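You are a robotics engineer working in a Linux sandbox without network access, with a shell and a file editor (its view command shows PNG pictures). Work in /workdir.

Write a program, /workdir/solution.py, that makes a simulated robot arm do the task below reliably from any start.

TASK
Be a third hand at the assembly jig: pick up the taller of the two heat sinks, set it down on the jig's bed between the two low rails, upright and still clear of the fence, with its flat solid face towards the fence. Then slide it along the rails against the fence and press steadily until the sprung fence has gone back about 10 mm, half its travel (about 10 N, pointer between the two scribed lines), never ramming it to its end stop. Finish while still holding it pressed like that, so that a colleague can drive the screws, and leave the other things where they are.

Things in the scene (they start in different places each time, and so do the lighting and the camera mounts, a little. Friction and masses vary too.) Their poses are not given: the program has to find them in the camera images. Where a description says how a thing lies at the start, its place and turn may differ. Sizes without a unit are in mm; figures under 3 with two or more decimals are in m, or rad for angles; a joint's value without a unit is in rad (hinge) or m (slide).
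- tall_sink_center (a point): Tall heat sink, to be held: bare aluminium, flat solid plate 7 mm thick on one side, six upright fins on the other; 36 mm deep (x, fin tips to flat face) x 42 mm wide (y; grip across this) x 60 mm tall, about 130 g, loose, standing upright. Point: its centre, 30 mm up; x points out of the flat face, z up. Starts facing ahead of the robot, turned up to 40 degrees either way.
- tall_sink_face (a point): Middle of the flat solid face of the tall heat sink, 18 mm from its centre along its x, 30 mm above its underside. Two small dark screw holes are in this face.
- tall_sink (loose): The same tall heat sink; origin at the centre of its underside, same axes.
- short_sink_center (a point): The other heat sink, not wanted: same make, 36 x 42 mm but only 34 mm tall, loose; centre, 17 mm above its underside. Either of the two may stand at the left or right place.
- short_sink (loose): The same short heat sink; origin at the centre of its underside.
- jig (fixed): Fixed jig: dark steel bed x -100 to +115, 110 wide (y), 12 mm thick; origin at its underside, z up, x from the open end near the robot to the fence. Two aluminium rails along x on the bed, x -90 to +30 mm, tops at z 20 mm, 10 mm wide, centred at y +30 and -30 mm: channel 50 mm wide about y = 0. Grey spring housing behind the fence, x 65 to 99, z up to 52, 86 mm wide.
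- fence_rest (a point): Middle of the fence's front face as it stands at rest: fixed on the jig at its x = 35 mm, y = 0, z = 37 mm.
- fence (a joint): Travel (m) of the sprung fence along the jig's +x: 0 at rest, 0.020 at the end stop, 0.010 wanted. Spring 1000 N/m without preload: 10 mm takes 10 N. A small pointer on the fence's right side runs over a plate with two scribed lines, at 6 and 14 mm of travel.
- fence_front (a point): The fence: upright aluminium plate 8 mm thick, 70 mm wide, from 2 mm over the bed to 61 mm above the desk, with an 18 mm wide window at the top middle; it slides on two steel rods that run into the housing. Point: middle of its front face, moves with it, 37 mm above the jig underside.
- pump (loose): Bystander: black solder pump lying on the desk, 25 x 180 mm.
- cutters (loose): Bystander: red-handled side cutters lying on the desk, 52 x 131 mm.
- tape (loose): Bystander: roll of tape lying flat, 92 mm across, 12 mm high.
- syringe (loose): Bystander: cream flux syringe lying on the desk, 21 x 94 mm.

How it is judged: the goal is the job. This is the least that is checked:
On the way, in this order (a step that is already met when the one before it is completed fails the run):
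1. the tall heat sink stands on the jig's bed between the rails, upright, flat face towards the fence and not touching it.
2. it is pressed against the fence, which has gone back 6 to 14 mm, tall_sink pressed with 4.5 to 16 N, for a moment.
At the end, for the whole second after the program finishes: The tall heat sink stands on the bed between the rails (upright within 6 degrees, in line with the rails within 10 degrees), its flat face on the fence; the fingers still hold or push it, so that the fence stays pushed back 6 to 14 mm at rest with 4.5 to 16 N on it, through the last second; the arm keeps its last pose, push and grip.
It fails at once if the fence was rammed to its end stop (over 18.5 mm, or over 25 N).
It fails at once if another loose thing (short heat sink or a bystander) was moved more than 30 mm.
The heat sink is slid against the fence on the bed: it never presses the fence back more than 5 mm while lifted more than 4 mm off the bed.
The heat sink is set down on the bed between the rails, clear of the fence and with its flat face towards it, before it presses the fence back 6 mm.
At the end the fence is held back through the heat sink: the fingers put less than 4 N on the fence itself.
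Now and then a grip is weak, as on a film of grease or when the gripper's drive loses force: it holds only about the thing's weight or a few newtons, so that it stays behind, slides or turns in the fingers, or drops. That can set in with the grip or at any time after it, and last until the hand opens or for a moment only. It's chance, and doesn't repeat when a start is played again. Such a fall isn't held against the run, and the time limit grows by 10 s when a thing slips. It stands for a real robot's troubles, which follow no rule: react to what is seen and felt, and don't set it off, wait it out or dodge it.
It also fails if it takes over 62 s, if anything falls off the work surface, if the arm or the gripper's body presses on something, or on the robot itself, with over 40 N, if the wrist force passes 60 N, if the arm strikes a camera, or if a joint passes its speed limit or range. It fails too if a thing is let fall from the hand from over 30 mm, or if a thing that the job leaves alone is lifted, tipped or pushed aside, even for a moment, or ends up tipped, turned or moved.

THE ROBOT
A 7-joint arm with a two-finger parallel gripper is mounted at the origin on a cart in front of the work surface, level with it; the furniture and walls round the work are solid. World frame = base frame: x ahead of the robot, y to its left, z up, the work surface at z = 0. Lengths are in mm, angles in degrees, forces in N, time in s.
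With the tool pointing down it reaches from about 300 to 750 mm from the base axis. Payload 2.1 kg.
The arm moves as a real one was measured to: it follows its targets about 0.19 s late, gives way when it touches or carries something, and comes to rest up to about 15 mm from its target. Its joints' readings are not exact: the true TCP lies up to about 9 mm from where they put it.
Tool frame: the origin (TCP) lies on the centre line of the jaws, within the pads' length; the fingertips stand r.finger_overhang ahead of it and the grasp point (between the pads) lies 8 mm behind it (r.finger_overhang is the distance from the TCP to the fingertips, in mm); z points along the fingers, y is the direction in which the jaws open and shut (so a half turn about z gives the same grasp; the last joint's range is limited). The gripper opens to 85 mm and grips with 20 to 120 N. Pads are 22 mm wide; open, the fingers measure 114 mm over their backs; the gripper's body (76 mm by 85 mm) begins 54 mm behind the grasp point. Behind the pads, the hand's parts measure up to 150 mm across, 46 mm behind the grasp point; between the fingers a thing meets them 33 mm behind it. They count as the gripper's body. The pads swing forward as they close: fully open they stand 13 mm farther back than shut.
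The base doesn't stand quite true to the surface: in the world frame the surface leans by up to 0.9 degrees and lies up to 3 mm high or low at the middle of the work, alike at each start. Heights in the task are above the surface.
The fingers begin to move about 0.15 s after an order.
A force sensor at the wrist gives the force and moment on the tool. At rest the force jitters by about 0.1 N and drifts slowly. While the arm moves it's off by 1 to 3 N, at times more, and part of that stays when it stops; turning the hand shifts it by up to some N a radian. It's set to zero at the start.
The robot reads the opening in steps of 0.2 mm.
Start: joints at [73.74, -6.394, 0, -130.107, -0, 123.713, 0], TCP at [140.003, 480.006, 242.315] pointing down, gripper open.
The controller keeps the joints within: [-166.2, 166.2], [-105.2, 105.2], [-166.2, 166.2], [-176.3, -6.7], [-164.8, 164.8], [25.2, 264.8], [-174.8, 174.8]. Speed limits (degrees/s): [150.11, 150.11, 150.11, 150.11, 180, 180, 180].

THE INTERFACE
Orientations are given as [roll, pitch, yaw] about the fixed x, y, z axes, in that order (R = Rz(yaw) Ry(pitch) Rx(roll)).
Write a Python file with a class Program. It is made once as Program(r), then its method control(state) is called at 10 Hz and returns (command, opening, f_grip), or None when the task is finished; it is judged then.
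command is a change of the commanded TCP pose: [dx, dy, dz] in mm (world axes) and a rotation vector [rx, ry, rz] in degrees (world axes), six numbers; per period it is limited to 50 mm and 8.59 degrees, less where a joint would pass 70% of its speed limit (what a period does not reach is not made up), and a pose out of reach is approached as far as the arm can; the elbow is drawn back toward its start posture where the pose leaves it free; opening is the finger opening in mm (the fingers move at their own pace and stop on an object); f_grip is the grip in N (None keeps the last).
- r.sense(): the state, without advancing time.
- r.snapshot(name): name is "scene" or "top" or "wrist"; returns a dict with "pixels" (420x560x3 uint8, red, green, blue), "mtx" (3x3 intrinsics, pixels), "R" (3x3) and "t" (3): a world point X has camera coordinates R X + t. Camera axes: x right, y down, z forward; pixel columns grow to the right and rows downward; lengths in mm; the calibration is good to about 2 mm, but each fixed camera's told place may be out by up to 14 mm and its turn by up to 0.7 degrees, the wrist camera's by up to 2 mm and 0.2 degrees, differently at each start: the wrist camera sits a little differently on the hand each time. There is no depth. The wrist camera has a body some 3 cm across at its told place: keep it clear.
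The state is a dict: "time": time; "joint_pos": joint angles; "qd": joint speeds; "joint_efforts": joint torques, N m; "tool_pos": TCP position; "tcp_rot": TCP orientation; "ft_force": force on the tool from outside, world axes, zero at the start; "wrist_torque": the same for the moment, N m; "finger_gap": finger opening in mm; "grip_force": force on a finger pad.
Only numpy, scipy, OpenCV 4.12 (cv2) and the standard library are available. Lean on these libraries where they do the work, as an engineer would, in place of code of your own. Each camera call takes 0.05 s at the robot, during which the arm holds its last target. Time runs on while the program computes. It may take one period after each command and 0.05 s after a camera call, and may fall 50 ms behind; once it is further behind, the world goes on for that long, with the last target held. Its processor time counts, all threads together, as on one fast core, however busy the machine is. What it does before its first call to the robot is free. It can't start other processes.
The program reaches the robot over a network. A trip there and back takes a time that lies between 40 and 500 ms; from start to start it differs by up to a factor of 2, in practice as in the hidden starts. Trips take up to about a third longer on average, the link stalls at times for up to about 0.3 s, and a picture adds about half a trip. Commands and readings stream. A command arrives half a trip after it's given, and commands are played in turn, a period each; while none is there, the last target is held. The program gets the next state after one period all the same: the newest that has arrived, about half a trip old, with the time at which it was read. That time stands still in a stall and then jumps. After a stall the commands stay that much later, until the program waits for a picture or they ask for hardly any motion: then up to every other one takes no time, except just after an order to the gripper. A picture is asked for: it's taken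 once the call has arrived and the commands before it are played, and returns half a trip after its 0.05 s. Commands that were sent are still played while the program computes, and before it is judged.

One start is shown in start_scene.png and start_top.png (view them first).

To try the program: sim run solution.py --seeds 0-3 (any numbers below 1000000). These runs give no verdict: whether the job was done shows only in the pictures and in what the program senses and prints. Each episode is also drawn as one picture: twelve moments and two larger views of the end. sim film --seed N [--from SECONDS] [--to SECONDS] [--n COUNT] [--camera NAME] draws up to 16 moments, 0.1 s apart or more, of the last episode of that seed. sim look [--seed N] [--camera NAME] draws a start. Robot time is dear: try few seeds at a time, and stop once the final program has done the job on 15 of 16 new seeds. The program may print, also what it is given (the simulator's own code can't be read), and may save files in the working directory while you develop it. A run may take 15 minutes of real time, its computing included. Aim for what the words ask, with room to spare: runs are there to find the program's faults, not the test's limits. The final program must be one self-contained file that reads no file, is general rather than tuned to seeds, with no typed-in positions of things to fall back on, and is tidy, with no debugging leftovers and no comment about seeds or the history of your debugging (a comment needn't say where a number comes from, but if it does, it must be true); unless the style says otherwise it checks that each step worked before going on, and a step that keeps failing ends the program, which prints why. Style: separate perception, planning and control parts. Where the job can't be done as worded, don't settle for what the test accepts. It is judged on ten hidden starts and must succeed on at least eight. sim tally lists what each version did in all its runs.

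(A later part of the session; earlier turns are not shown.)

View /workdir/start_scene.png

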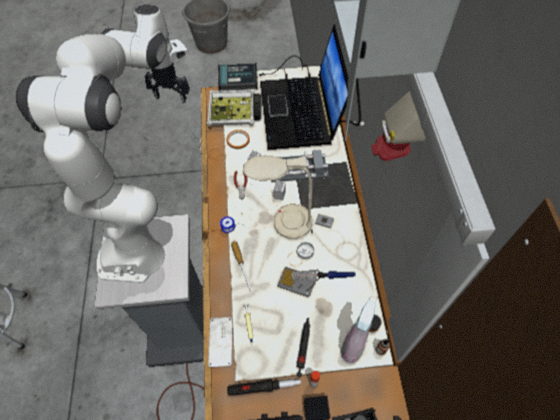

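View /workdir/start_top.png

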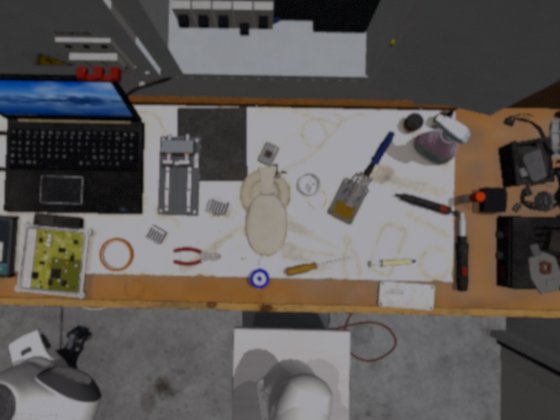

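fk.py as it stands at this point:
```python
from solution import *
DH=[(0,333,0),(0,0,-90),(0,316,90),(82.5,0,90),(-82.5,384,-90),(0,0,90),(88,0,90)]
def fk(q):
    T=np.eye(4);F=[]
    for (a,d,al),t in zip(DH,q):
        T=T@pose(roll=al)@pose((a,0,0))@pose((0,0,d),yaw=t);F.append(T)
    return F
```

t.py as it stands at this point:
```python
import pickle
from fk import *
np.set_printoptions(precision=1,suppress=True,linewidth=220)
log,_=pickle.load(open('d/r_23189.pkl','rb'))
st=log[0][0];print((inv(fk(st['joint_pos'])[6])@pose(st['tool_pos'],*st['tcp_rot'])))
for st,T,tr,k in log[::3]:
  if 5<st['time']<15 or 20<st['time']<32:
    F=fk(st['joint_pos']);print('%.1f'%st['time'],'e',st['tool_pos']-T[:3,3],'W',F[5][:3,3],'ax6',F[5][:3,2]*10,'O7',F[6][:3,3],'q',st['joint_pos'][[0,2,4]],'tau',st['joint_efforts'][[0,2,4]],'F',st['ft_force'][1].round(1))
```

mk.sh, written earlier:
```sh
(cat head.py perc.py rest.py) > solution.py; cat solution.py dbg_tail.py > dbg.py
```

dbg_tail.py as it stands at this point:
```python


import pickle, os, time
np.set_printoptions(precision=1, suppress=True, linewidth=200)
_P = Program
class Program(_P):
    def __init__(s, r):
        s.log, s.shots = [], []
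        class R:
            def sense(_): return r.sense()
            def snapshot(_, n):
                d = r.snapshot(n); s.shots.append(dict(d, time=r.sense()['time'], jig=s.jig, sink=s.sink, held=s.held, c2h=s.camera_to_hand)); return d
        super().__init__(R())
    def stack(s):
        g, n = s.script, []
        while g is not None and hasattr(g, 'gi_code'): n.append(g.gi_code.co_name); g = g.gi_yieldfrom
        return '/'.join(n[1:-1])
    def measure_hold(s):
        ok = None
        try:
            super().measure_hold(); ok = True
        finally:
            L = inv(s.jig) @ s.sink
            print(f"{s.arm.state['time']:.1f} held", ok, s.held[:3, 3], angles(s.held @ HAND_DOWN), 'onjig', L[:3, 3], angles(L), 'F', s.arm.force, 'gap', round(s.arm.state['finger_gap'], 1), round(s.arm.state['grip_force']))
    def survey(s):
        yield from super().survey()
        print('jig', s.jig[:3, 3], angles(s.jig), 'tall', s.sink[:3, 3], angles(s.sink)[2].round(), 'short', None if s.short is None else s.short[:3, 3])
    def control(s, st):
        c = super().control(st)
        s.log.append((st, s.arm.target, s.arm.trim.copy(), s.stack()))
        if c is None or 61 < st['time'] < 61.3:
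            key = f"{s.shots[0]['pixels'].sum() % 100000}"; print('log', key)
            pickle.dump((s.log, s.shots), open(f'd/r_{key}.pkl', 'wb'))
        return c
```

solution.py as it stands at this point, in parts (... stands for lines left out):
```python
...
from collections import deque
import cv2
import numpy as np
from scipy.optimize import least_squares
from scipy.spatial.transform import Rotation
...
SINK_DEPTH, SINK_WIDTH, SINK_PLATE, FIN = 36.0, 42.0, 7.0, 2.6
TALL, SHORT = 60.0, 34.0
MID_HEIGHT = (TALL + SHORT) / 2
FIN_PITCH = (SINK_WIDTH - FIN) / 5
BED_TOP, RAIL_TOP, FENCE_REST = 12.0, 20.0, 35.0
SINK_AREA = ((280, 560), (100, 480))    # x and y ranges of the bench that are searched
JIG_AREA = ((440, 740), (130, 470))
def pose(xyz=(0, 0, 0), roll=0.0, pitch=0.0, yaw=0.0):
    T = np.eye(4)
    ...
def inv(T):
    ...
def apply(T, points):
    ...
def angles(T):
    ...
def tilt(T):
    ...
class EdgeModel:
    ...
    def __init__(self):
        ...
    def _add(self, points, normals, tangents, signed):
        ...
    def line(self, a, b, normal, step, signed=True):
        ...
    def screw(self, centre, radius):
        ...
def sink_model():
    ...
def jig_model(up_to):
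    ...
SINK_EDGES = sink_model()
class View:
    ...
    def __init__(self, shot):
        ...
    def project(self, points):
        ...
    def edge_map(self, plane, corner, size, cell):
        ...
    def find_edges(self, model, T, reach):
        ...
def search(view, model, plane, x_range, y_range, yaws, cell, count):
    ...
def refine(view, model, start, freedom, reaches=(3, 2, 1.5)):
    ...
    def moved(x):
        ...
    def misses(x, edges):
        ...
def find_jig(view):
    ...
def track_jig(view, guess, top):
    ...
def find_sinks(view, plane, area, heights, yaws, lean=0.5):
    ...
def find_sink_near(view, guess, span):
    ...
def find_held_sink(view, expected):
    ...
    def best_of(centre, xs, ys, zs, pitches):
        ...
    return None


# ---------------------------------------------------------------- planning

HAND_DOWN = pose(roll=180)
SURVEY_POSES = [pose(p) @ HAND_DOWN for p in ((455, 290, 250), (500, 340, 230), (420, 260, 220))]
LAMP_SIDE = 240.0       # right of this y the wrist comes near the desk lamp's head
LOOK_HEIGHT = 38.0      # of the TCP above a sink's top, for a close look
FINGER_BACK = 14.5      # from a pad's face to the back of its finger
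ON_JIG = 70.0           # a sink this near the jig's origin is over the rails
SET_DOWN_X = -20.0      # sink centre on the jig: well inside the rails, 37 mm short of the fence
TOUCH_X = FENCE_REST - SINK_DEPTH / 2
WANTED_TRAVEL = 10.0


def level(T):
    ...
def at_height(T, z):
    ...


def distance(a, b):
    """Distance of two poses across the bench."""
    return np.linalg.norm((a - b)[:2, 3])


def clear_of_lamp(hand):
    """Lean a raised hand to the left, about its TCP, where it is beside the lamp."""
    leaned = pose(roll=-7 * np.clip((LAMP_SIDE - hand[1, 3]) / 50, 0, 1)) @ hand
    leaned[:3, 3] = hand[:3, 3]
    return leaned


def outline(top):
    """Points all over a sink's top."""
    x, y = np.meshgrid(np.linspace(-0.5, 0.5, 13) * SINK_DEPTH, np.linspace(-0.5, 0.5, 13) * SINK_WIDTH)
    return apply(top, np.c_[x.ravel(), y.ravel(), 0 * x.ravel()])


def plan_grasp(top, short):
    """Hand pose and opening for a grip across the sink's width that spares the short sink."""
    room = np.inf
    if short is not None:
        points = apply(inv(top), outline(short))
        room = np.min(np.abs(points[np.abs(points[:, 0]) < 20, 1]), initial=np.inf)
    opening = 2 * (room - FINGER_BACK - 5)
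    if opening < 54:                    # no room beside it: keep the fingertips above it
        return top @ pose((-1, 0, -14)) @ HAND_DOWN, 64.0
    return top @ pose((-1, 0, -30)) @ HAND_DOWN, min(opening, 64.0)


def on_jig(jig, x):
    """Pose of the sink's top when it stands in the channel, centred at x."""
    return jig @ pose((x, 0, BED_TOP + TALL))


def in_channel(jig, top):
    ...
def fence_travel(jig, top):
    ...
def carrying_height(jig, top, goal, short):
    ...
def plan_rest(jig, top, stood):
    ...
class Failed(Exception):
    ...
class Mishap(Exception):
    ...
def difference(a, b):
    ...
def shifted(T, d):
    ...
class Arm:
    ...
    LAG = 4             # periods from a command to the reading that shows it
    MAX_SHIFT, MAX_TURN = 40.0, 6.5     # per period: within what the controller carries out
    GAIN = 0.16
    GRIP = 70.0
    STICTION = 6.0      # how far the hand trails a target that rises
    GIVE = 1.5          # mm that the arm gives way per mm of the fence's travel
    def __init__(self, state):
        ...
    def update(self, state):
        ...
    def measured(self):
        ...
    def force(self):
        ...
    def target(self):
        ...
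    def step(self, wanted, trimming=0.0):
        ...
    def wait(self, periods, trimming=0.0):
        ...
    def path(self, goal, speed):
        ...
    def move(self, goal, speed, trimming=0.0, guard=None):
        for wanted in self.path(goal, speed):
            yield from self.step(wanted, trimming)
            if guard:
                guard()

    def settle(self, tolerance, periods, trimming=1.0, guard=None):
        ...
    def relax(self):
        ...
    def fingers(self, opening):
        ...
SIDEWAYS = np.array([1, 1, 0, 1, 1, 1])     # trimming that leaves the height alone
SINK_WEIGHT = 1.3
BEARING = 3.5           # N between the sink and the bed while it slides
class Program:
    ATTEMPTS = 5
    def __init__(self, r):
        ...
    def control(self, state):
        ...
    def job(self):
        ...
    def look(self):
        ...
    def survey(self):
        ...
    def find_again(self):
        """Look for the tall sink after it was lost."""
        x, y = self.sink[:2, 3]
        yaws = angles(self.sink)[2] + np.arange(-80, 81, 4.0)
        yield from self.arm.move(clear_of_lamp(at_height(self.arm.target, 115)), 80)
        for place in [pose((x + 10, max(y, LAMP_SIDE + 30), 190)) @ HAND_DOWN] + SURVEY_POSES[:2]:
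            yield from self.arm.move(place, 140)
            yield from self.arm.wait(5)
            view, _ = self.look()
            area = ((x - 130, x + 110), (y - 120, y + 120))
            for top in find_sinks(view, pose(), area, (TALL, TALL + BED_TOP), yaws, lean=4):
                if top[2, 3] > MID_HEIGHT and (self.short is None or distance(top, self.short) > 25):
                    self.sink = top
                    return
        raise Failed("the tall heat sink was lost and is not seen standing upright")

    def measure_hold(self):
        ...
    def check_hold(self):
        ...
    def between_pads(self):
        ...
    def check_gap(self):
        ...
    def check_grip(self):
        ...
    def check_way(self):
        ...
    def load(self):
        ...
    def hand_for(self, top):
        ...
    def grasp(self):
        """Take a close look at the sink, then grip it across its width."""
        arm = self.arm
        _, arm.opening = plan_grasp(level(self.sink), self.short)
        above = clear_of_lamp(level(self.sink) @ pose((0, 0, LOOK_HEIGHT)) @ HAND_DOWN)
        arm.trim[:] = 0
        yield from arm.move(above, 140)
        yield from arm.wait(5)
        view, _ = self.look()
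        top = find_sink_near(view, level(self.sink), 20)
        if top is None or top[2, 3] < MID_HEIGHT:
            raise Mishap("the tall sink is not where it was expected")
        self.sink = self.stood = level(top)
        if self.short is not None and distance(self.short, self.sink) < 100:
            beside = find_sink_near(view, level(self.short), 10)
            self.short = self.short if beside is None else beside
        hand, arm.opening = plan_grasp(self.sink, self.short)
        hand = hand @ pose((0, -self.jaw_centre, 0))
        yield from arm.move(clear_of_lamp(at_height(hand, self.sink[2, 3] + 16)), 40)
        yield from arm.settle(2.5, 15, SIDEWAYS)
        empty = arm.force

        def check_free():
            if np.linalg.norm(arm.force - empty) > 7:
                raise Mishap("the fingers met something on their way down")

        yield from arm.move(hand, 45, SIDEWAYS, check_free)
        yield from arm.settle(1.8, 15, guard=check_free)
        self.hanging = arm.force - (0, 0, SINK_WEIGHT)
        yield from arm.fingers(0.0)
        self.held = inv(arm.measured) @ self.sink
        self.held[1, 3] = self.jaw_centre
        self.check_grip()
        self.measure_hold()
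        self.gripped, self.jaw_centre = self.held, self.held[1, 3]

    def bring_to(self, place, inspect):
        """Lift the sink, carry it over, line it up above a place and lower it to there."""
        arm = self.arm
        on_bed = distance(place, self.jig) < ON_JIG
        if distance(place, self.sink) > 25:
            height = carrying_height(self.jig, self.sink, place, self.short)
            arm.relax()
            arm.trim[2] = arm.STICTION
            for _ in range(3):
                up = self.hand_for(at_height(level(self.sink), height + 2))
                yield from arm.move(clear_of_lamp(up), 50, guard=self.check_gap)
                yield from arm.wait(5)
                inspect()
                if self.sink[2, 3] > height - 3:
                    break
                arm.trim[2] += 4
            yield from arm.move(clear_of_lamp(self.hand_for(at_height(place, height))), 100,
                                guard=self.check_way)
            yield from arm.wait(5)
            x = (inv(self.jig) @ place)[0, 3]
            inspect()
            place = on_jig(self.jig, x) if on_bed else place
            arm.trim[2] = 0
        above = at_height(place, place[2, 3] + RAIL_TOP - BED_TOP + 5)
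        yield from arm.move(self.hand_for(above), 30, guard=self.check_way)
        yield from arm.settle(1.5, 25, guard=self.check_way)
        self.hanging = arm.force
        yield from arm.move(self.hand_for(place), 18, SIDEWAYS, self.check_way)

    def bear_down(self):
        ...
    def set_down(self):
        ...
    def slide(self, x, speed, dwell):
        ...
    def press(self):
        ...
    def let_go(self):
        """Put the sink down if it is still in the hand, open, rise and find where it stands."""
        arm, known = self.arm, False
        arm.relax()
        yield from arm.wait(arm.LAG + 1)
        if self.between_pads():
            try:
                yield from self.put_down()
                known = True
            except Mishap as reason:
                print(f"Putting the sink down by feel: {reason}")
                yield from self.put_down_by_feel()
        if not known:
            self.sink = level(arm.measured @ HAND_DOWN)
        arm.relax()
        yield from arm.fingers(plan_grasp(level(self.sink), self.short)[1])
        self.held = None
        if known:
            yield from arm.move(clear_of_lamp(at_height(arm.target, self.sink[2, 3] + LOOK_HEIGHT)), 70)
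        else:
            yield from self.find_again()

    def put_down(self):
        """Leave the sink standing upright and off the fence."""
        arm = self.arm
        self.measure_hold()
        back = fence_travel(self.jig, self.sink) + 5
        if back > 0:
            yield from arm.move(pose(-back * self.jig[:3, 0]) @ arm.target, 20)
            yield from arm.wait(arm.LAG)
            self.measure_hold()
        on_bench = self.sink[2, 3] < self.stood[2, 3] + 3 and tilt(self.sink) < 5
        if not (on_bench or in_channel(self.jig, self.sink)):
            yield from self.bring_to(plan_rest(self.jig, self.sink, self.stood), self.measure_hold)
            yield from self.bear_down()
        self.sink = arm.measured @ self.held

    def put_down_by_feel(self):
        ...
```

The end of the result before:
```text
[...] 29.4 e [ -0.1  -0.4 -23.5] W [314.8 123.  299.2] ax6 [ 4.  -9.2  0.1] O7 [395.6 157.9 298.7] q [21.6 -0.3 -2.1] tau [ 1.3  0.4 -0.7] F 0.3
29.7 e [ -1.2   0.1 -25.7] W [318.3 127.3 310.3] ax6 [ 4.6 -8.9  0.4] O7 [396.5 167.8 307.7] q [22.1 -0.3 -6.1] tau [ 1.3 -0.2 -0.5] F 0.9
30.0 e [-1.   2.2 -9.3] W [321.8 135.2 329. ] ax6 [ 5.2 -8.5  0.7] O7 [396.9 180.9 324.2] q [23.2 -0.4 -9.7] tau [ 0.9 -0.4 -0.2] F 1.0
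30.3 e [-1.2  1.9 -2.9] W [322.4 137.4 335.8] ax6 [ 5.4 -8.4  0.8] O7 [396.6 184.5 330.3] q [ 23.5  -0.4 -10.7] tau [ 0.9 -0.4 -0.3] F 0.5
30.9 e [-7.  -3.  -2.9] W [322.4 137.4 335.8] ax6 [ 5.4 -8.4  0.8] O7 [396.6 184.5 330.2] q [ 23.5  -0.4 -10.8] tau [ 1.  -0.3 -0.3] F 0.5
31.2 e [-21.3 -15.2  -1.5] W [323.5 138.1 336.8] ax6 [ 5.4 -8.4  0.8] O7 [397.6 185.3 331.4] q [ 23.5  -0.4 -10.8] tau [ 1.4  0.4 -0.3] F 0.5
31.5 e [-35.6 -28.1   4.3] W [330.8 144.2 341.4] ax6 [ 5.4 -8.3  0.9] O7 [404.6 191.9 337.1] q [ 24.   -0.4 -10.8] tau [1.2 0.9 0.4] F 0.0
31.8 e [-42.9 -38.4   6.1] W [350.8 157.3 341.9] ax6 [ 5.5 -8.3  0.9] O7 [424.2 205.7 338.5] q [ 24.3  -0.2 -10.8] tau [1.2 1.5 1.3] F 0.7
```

```bash
cd /workdir; python3 - <<'E'
s=open('rest.py').read()
def rep(a,b,n=1):
    global s
    assert s.count(a)==n,(a,s.count(a))
    s=s.replace(a,b)
rep('''LAMP_SIDE = 240.0       # right of this y the wrist comes near the desk lamp's head
''','''WRIST = 269.0           # from the TCP back to the wrist, which moves level with the desk lamp's head
WRIST_LIMIT = ((330, 470, 520, 600), (160, 230, 228, 200))  # x, least y: the wrist clears the lamp
FROM_LAMP = np.array([-0.45, 0.89, 0.0])
''')
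a=s.index("def clear_of_lamp"); b=s.index("def outline")
s=s[:a]+'''def clear_of_lamp(hand, pivot=0.0):
    """Lean a hand, about a point `pivot` behind its TCP, until the wrist clears the lamp."""
    for _ in range(3):
        (x, y, _), centre = apply(hand, [(0, 0, -WRIST), (0, 0, -pivot)])
        shortfall = (np.interp(x, *WRIST_LIMIT) - y) * FROM_LAMP[1]
        if shortfall < 0.5:
            break
        lean = np.eye(4)
        lean[:3, :3] = Rotation.from_rotvec(np.cross([0, 0, 1], FROM_LAMP) * shortfall / WRIST).as_matrix()
        hand = pose(centre) @ lean @ pose(-centre) @ hand
    return hand


def backed(hand, length):
    """The hand drawn back along its fingers."""
    return hand @ pose((0, 0, -length))


'''+s[b:]
a=s.index("    opening = 2 * (room"); b=s.index("def on_jig")
s=s[:a]+'''    hand = clear_of_lamp(top @ pose((-1, 0, -GRIP_DEPTH)) @ HAND_DOWN, pivot=8)
    slant = abs(hand[2, 1])             # a hand rolled sideways needs more room, one finger is lower
    extra = 40 * slant
    opening = min(2 * (room - FINGER_BACK - 5), 64 + extra)
    if opening < 54 + extra:            # no room beside it: keep the fingertips above it
        return backed(hand, 16 + extra), 64 + extra
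    return backed(hand, extra), opening


'''+s[b:]
rep("LOOK_HEIGHT = 38.0      # of the TCP above a sink's top, for a close look\n","GRIP_DEPTH = 30.0       # of the TCP below a sink's top\nLOOK_HEIGHT = 38.0      # of the TCP above it, for a close look\n")
rep('''def on_jig(jig, x):''','''def above_sink(hand, top, height):
    """The pose on the hand's line of approach with the TCP `height` above the sink's top."""
    return backed(hand, (top[2, 3] + height - hand[2, 3]) / -hand[2, 2])


def seated(hand, top, jaw_centre):
    """The sink's pose in the hand once the pads have squared and centred it."""
    x, _, z = (inv(hand) @ top)[:3, 3]
    return pose((x, jaw_centre, z), pitch=angles(inv(hand) @ top @ HAND_DOWN)[1]) @ HAND_DOWN


def on_jig(jig, x):''')
rep('''        for wanted in self.path(goal, speed):
            yield from self.step(wanted, trimming)
''','''        for wanted in self.path(goal, speed):
            yield from self.step(clear_of_lamp(wanted), trimming)
''')
rep("clear_of_lamp(at_height(self.arm.target, 115))","at_height(self.arm.target, 115)")
rep("[pose((x + 10, max(y, LAMP_SIDE + 30), 190)) @ HAND_DOWN]","[pose((x + 10, max(y, 270), 190)) @ HAND_DOWN]")
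rep('''        _, arm.opening = plan_grasp(level(self.sink), self.short)
        above = clear_of_lamp(level(self.sink) @ pose((0, 0, LOOK_HEIGHT)) @ HAND_DOWN)
        arm.trim[:] = 0
        yield from arm.move(above, 140)
''','''        hand, arm.opening = plan_grasp(level(self.sink), self.short)
        arm.trim[:] = 0
        yield from arm.move(above_sink(hand, self.sink, LOOK_HEIGHT), 140)
''')
rep("arm.move(clear_of_lamp(at_height(hand, self.sink[2, 3] + 16)), 40)","arm.move(above_sink(hand, self.sink, 16 + 40 * abs(hand[2, 1])), 40)")
rep('''            if np.linalg.norm(arm.force - empty) > 7:
                raise Mishap("the fingers met something on their way down")
''','''            if np.linalg.norm(arm.force - empty) > 7 or np.linalg.norm(arm.trim[:2]) > 20:
                raise Mishap("the hand met something on its way down")
''')
rep('''        self.held = inv(arm.measured) @ self.sink
        self.held[1, 3] = self.jaw_centre
''','''        self.held = seated(arm.measured, self.sink, self.jaw_centre)
''')
rep("arm.move(clear_of_lamp(up), 50,","arm.move(up, 50,")
rep('''arm.move(clear_of_lamp(self.hand_for(at_height(place, height))), 100,
                                guard''','''arm.move(self.hand_for(at_height(place, height)), 100, guard''')
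rep("arm.move(clear_of_lamp(at_height(arm.target, self.sink[2, 3] + LOOK_HEIGHT)), 70)","arm.move(above_sink(arm.target, self.sink, LOOK_HEIGHT), 70)")
rep("self.stood[2, 3] + 3 and tilt(self.sink) < 5","self.stood[2, 3] + 5 and tilt(self.sink) < 15")
rep('''        yield from self.arm.move(at_height(self.arm.target, 115), 80)''','''        yield from self.arm.move(backed(self.arm.target, 115 - self.arm.target[2, 3]), 80)''')
rep('''        yield from arm.fingers(plan_grasp(level(self.sink), self.short)[1])''','''        yield from arm.fingers(plan_grasp(level(self.sink), self.short)[1])''')
open('rest.py','w').write(s)
E
sh mk.sh; cat > t.py <<'E'
import pickle,glob
from fk import *
np.set_printoptions(precision=1,suppress=True,linewidth=220)
for p,yaw in [((407,138,60),-39),((407,130,60),45),((450,170,60),0),((372,146,60),-12),((444,203,60),0)]:
    top=pose(p,yaw=yaw);h,o=plan_grasp(top,None);print(p,yaw,(inv(top)@h)[:3,3],angles(inv(top)@h@HAND_DOWN),round(o),apply(h,(0,0,-269)),angles(seated(h,top,0)@HAND_DOWN))
for f in glob.glob('d/r_*'):
    log,_=pickle.load(open(f,'rb'))
    t=np.array([abs(l[0]['joint_efforts'][0]-np.cross(l[0]['tool_pos']/1e3,-l[0]['ft_force'])[2]) for l in log if np.abs(l[0]['qd']).max()<8]);print(f,log[-1][0]['tool_pos'],t.max().round(1))
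E
python3 t.py
```

```text
(407, 138, 60) -39 [ -0.1  -0.4 -26.6] [ -4.9 -10.7   0.5] 67 [382.  186.6 296.8] [ -0.  -10.7  -0. ]
(407, 130, 60) 45 [ -0.9   0.2 -21.1] [-13.    4.2  -0.5] 73 [377.6 186.  300.4] [-0.   4.2 -0. ]
(450, 170, 60) 0 [ -0.9  -0.3 -23.9] [-8.7 -4.4  0.3] 70 [428.6 210.3 301.2] [-0.  -4.4 -0. ]
(372, 146, 60) -12 [ -0.7  -0.4 -26.3] [-5.3 -4.2  0.2] 68 [357.  173.9 300.8] [-0.  -4.2  0. ]
(444, 203, 60) 0 [ -0.9  -0.3 -28.4] [-2.3 -1.2  0. ] 66 [437.7 213.4 300.3] [-0.  -1.2 -0. ]
d/r_39510.pkl [633.  219.1  44. ] 1.7
d/r_68560.pkl [621.6 294.3  40.5] 1.8
d/r_85406.pkl [615.8 288.2  42.2] 1.5
d/r_28169.pkl [643.9 298.4  41. ] 1.7
d/r_72001.pkl [590.5 283.8  42.5] 1.3
d/r_20178.pkl [635.9 229.5  41.5] 1.4
d/r_63343.pkl [605.6 228.6  38.8] 1.9
d/r_91729.pkl [584.1 264.2  41.8] 1.7
d/r_58703.pkl [645.9 235.   42.3] 1.3
d/r_47148.pkl [627.1 294.3  58.7] 1.4
d/r_59237.pkl [634.  235.3  42.9] 1.4
d/r_22426.pkl [587.7 298.2  42.1] 1.4
d/r_75402.pkl [638.7 302.3  42. ] 1.7
d/r_67094.pkl [636.7 226.5  40.9] 1.4
d/r_23189.pkl [624.2 302.4  40.9] 12.6
d/r_9506.pkl [636.2 229.6  32.2] 1.4
```

```bash
cd /workdir; for s in 1007 $(seq 100 146); do echo $s $(sim look --seed $s --camera scene); done > looks.txt; python3 -c "
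import cv2,numpy as np
I=[]
for l in open('looks.txt'):
    s,_,f=l.split(); im=cv2.resize(cv2.imread(f)[150:250,225:325],None,fx=2.5,fy=2.5,interpolation=cv2.INTER_CUBIC); cv2.putText(im,s,(3,240),0,.7,(0,0,255),2); I.append(im)
cv2.imwrite('a.png',np.vstack([np.hstack(I[8*k:8*k+8]) for k in range(6)]))
"
```

View /workdir/a.png

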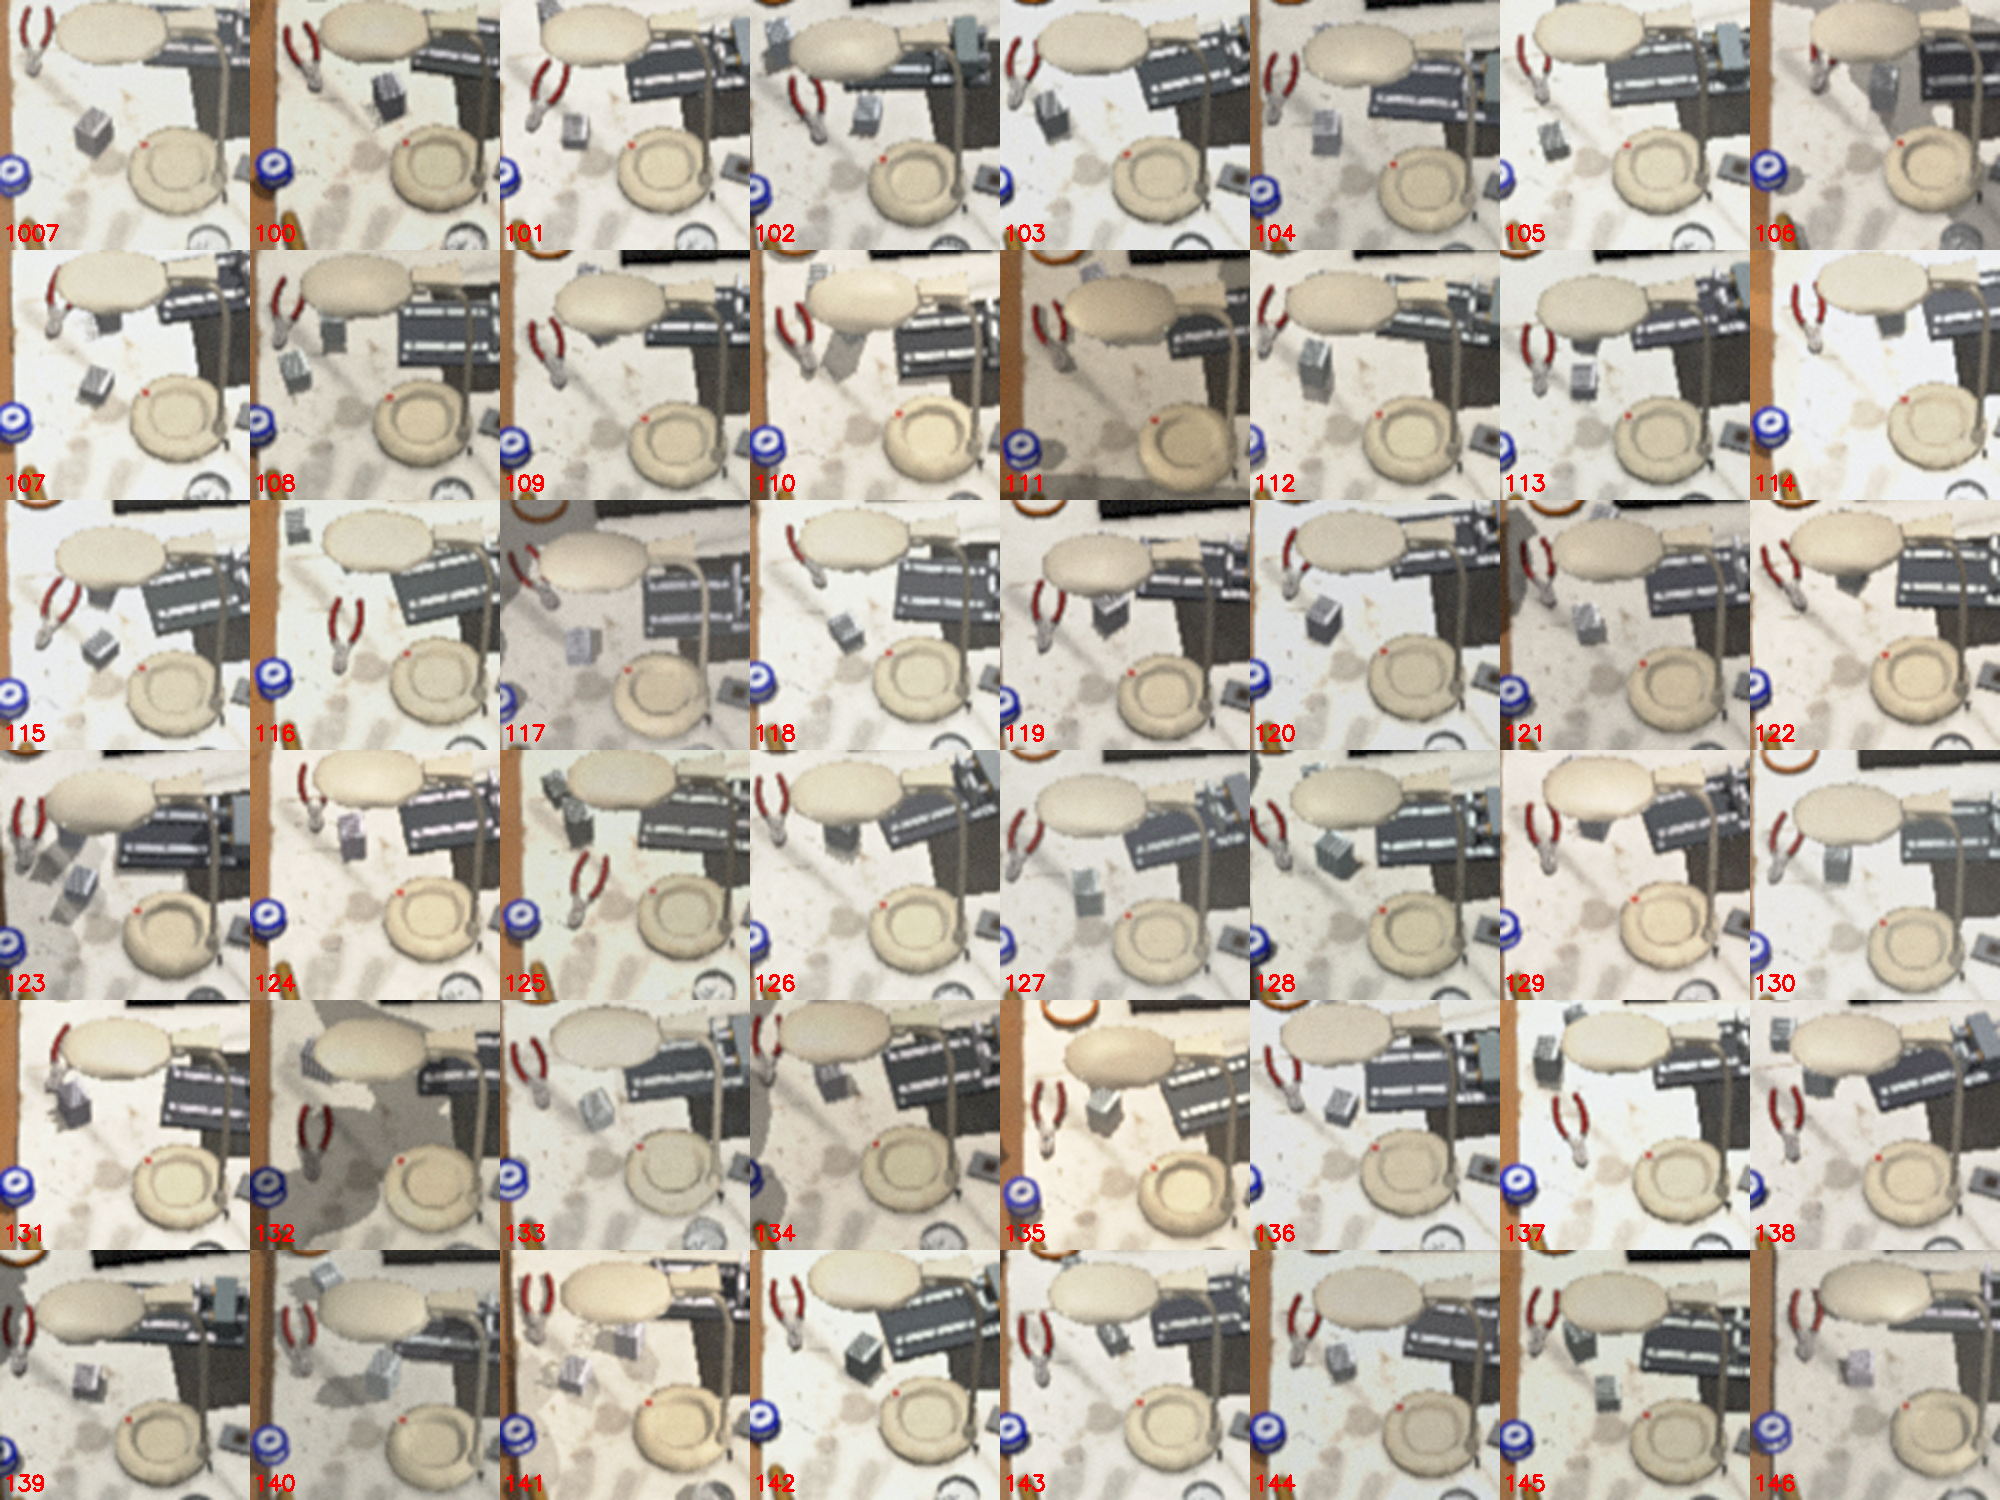

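```bash
cd /workdir; python3 - <<'E'
s=open('dbg_tail.py').read()
s=s.replace("print('log', key)","print('log', key, 'tau1', max((round(abs(l[0]['joint_efforts'][0]-np.cross(l[0]['tool_pos']/1e3,-l[0]['ft_force'])[2]),1), round(l[0]['time'],1)) for l in s.log if np.abs(l[0]['qd']).max()<8))")
open('dbg_tail.py','w').write(s)
E
sh mk.sh; sim run dbg.py --seeds 1007,117,127,140,142 | grep -v "drawn\|printed" | cut -c1-190
```

```text
seed 1007: ran (30.17 s, 1.1 s of it while the program computed)
  peaks (forces smoothed over 0.04 s; joint_speed as a share of its limit): {'wrist_N': 12.38, 'joint_speed': 0.25}
    jig [600.  302.    0.8] [-0.5 -0.6 -8.8] tall [413.3 133.5  57.5] -39.0 short [431.3 318.5  28.5]
    10.5 held True [  2.7   3.  -25.5] [ 3.1 -9.8  0. ] onjig [-164.5 -191.3   57.9] [ -1.2  -0.2 -30.5] F [0.  0.4 0.9] gap 42.0 73
    12.4 held True [  2.6   3.  -25.6] [ 3.4 -9.8 -0.1] onjig [-160.8 -189.7   91.3] [ -0.   -0.9 -30.7] F [ 0.2  0.5 -1.3] gap 42.0 72
    15.8 held True [  2.6   3.  -25.6] [ 3.6 -9.8 -0.2] onjig [-18.1  -5.7  95.6] [ 0.6 -0.4 -0.6] F [ 0.1  0.5 -1.3] gap 42.0 72
    21.1 held True [  2.5   2.9 -25.6] [ 3.7 -9.8 -0.2] onjig [-18.7   0.7  70.9] [ 0.2 -0.1  0. ] F [-0.5  0.3  2.2] gap 42.0 71
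    23.7 held True [  2.5   2.9 -25.7] [ 3.9 -9.7 -0.2] onjig [11.   2.1 71.5] [ 0.3 -0.2  0.1] F [-0.5  0.9  2.1] gap 42.0 72
    28.4 held True [  2.4   2.9 -25.6] [ 3.5 -9.6 -0.3] onjig [27.6  1.2 71. ] [-0.5  0.7  0.1] F [-10.6  -0.6   5. ] gap 42.0 73
    Holding: fence back 10.2 mm, push 10.2 N
    log 23189 tau1 (np.float64(2.1), 16.5)
seed 117: ran (28.82 s, 0.89 s of it while the program computed)
  peaks (forces smoothed over 0.04 s; joint_speed as a share of its limit): {'wrist_N': 12.65, 'joint_speed': 0.22}
    jig [617.4 225.2   0.8] [-0.2 -0.4 -4.1] tall [473.7 317.7  54.4] -36.0 short [417.8 163.4  28.3]
    10.0 held True [ -0.    1.4 -30.3] [-0.   1.5  0.2] onjig [-156.1   82.2   56.8] [  0.1  -0.9 -32.5] F [-1.5 -0.   0.3] gap 41.4 72
    11.8 held True [  0.    1.5 -30.2] [0.  1.5 0.3] onjig [-154.    82.1   92.5] [  0.2  -0.3 -32.9] F [-1.2  0.  -0.9] gap 41.4 72
    14.4 held True [ -0.1   1.4 -30.3] [0.1 1.6 0.1] onjig [-19.3  -0.9  97.8] [ 0.5 -0.8 -1.2] F [-1.   0.1 -0.9] gap 41.4 72
    19.8 held True [ -0.1   1.4 -30.2] [0.1 1.7 0.1] onjig [-18.    0.9  71.5] [ 0.3 -0.1  0.1] F [-1.7  0.   3. ] gap 41.4 72
    22.4 held True [ -0.1   1.4 -30.2] [0.3 1.6 0. ] onjig [14.2  1.9 72.4] [ 0.2 -0.1  0.3] F [-1.8 -0.1  3.1] gap 41.4 72
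    27.0 held True [ -0.1   1.4 -30.3] [0.1 1.5 0.1] onjig [27.9 -0.4 71.8] [-0.4  1.3  0.1] F [-12.1  -1.6   5.8] gap 41.4 72
    Holding: fence back 10.1 mm, push 11.0 N
    log 4716 tau1 (np.float64(1.5), 20.5)
seed 127: ran (42.78 s, 1.41 s of it while the program computed)
  peaks (forces smoothed over 0.04 s; joint_speed as a share of its limit): {'wrist_N': 12.86, 'joint_speed': 0.18}
    jig [587.5 274.    0.1] [-0.3 -0.4 11.7] tall [427.8 151.4  60.3] 1.0 short [408.5 301.9  36.5]
    10.6 held True [  1.9  -3.8 -21.9] [ 5.2 -4.3  0.3] onjig [-180.9  -78.2   58.4] [ -3.7   0.1 -10.4] F [-0.2 -0.1  1.7] gap 43.7 69
    12.4 held True [  1.5  -3.7 -22.5] [ 6.8 -3.9  0. ] onjig [-176.8  -76.1   92.6] [ -1.4  -1.9 -10.4] F [ 0.5 -0.2 -1.4] gap 43.7 68
    15.2 held True [  1.2  -3.8 -22.8] [ 7.3 -4.1 -0.1] onjig [-19.4  -6.6  95.4] [ 0.4 -0.6 -0.7] F [ 0.7  0.  -1.4] gap 43.7 68
    19.4 held True [  1.3  -3.8 -22.9] [ 7.5 -4.4 -0.1] onjig [-18.2   0.3  79.4] [0.1 0.2 0. ] F [-0.5 -0.3  2.7] gap 43.7 68
    Gripping again: the sink does not stand on the bed between the rails
    20.4 held True [  1.2  -3.8 -22.8] [ 7.5 -4.2 -0.1] onjig [-18.   -0.4  79.5] [-0.2 -0.   0.1] F [0.  0.2 0.4] gap 43.7 68
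    Gripping again: the hand met something on its way down
    Stopped: the tall heat sink was lost and is not seen standing upright
    log 47908 tau1 (np.float64(2.1), 37.9)
seed 140: ran (43.62 s, 1.03 s of it while the program computed)
  peaks (forces smoothed over 0.04 s; joint_speed as a share of its limit): {'wrist_N': 10.81, 'joint_speed': 0.18}
    jig [580.  275.9   0.5] [-0.3 -0.2 -7.9] tall [459.6 186.4  59.3] -27.0 short [380.8 377.4  27.3]
    10.5 held True [  3.    2.4 -25.2] [ 2.2 -3.  -0.7] onjig [-111.3 -104.1   58.8] [ -1.1  -1.9 -18.1] F [-0.1  0.3  0.7] gap 41.6 74
    Gripping again: the grip is weak
    12.7 held True [  3.2   2.  -21.3] [ 0.5 -5.  -0.4] onjig [-110.5 -103.1   85.4] [ -2.9   0.1 -18.8] F [ 0.3  0.3 -1.4] gap 41.0 77
    25.2 held True [  0.9   2.3 -27.5] [ 2.3 -2.2  0.1] onjig [-112.5 -100.7   59. ] [ -0.7  -2.3 -20.3] F [0.1 0.3 1. ] gap 41.6 74
    26.8 held True [  0.8   2.3 -27.7] [ 2.8 -2.  -0.2] onjig [-110.5 -101.6   91.5] [ -0.6  -2.8 -20.5] F [ 0.4  0.3 -1.5] gap 41.6 74
    29.2 held True [  1.    2.3 -27.5] [ 2.4 -1.6  0.1] onjig [-16.7  -4.5  94.6] [-0.7 -1.3 -0.9] F [ 0.6  0.3 -1.3] gap 41.6 74
    34.5 held True [  0.9   2.3 -27.6] [ 2.7 -2.2  0.1] onjig [-18.7   0.2  71.5] [ 0.3  0.7 -0. ] F [-0.5  0.1  2.6] gap 41.6 74
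    37.1 held True [  0.9   2.3 -27.6] [ 2.7 -2.2  0.1] onjig [11.2  2.8 71.9] [ 0.2 -0.2  0.2] F [-0.3  0.7  2.5] gap 41.6 74
    41.9 held True [  0.8   2.3 -27.6] [ 2.8 -2.1  0. ] onjig [27.3  0.1 71.6] [0.2 1.  0.2] F [-9.2 -0.7  3.9] gap 41.6 74
    Holding: fence back 9.6 mm, push 9.4 N
    log 38586 tau1 (np.float64(1.6), 35.6)
seed 142: ran (29.92 s, 0.84 s of it while the program computed)
  peaks (forces smoothed over 0.04 s; joint_speed as a share of its limit): {'wrist_N': 11.4, 'joint_speed': 0.3}
    jig [572.9 252.9   1.4] [-0.6 -0.3 13.1] tall [444.5 169.6  58.7] -40.0 short [418.8 331.3  27.8]
    10.8 held True [  2.9   1.1 -26.5] [ 1.9 -6.5  0.2] onjig [-147.1  -47.3   58.8] [ -1.   -0.2 -52.5] F [-0.2 -0.6  2.8] gap 41.4 75
    12.6 held True [  2.9   1.1 -26.5] [ 2.  -6.5  0. ] onjig [-142.8  -46.6   91.2] [ -0.2  -0.9 -52.7] F [ 0.7 -0.7 -1.6] gap 41.4 74
    15.2 held True [  2.7   1.1 -26.5] [ 2.  -6.3  0. ] onjig [-19.2  -6.2  94.8] [-0.3 -1.  -0.5] F [ 0.4 -0.1 -1.5] gap 41.4 74
    20.5 held True [  2.8   1.1 -26.5] [ 2.  -6.4  0. ] onjig [-16.3   0.3  70.6] [ 0.2 -0.4 -0.3] F [-0.2 -0.3  2.9] gap 41.4 74
    23.3 held True [  2.8   1.  -26.5] [ 2.  -6.1 -0. ] onjig [11.   1.2 71.7] [-0.1 -0.1  0.2] F [-0.2 -0.2  2.3] gap 41.4 74
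    28.2 held True [  2.6   1.  -26.6] [ 2.3 -6.  -0.1] onjig [27.5  0.4 71.2] [0.3 0.7 0. ] F [-9.5 -2.9  5. ] gap 41.4 74
    Holding: fence back 10.1 mm, push 10.2 N
    log 47961 tau1 (np.float64(1.5), 0.5)
5 run
```

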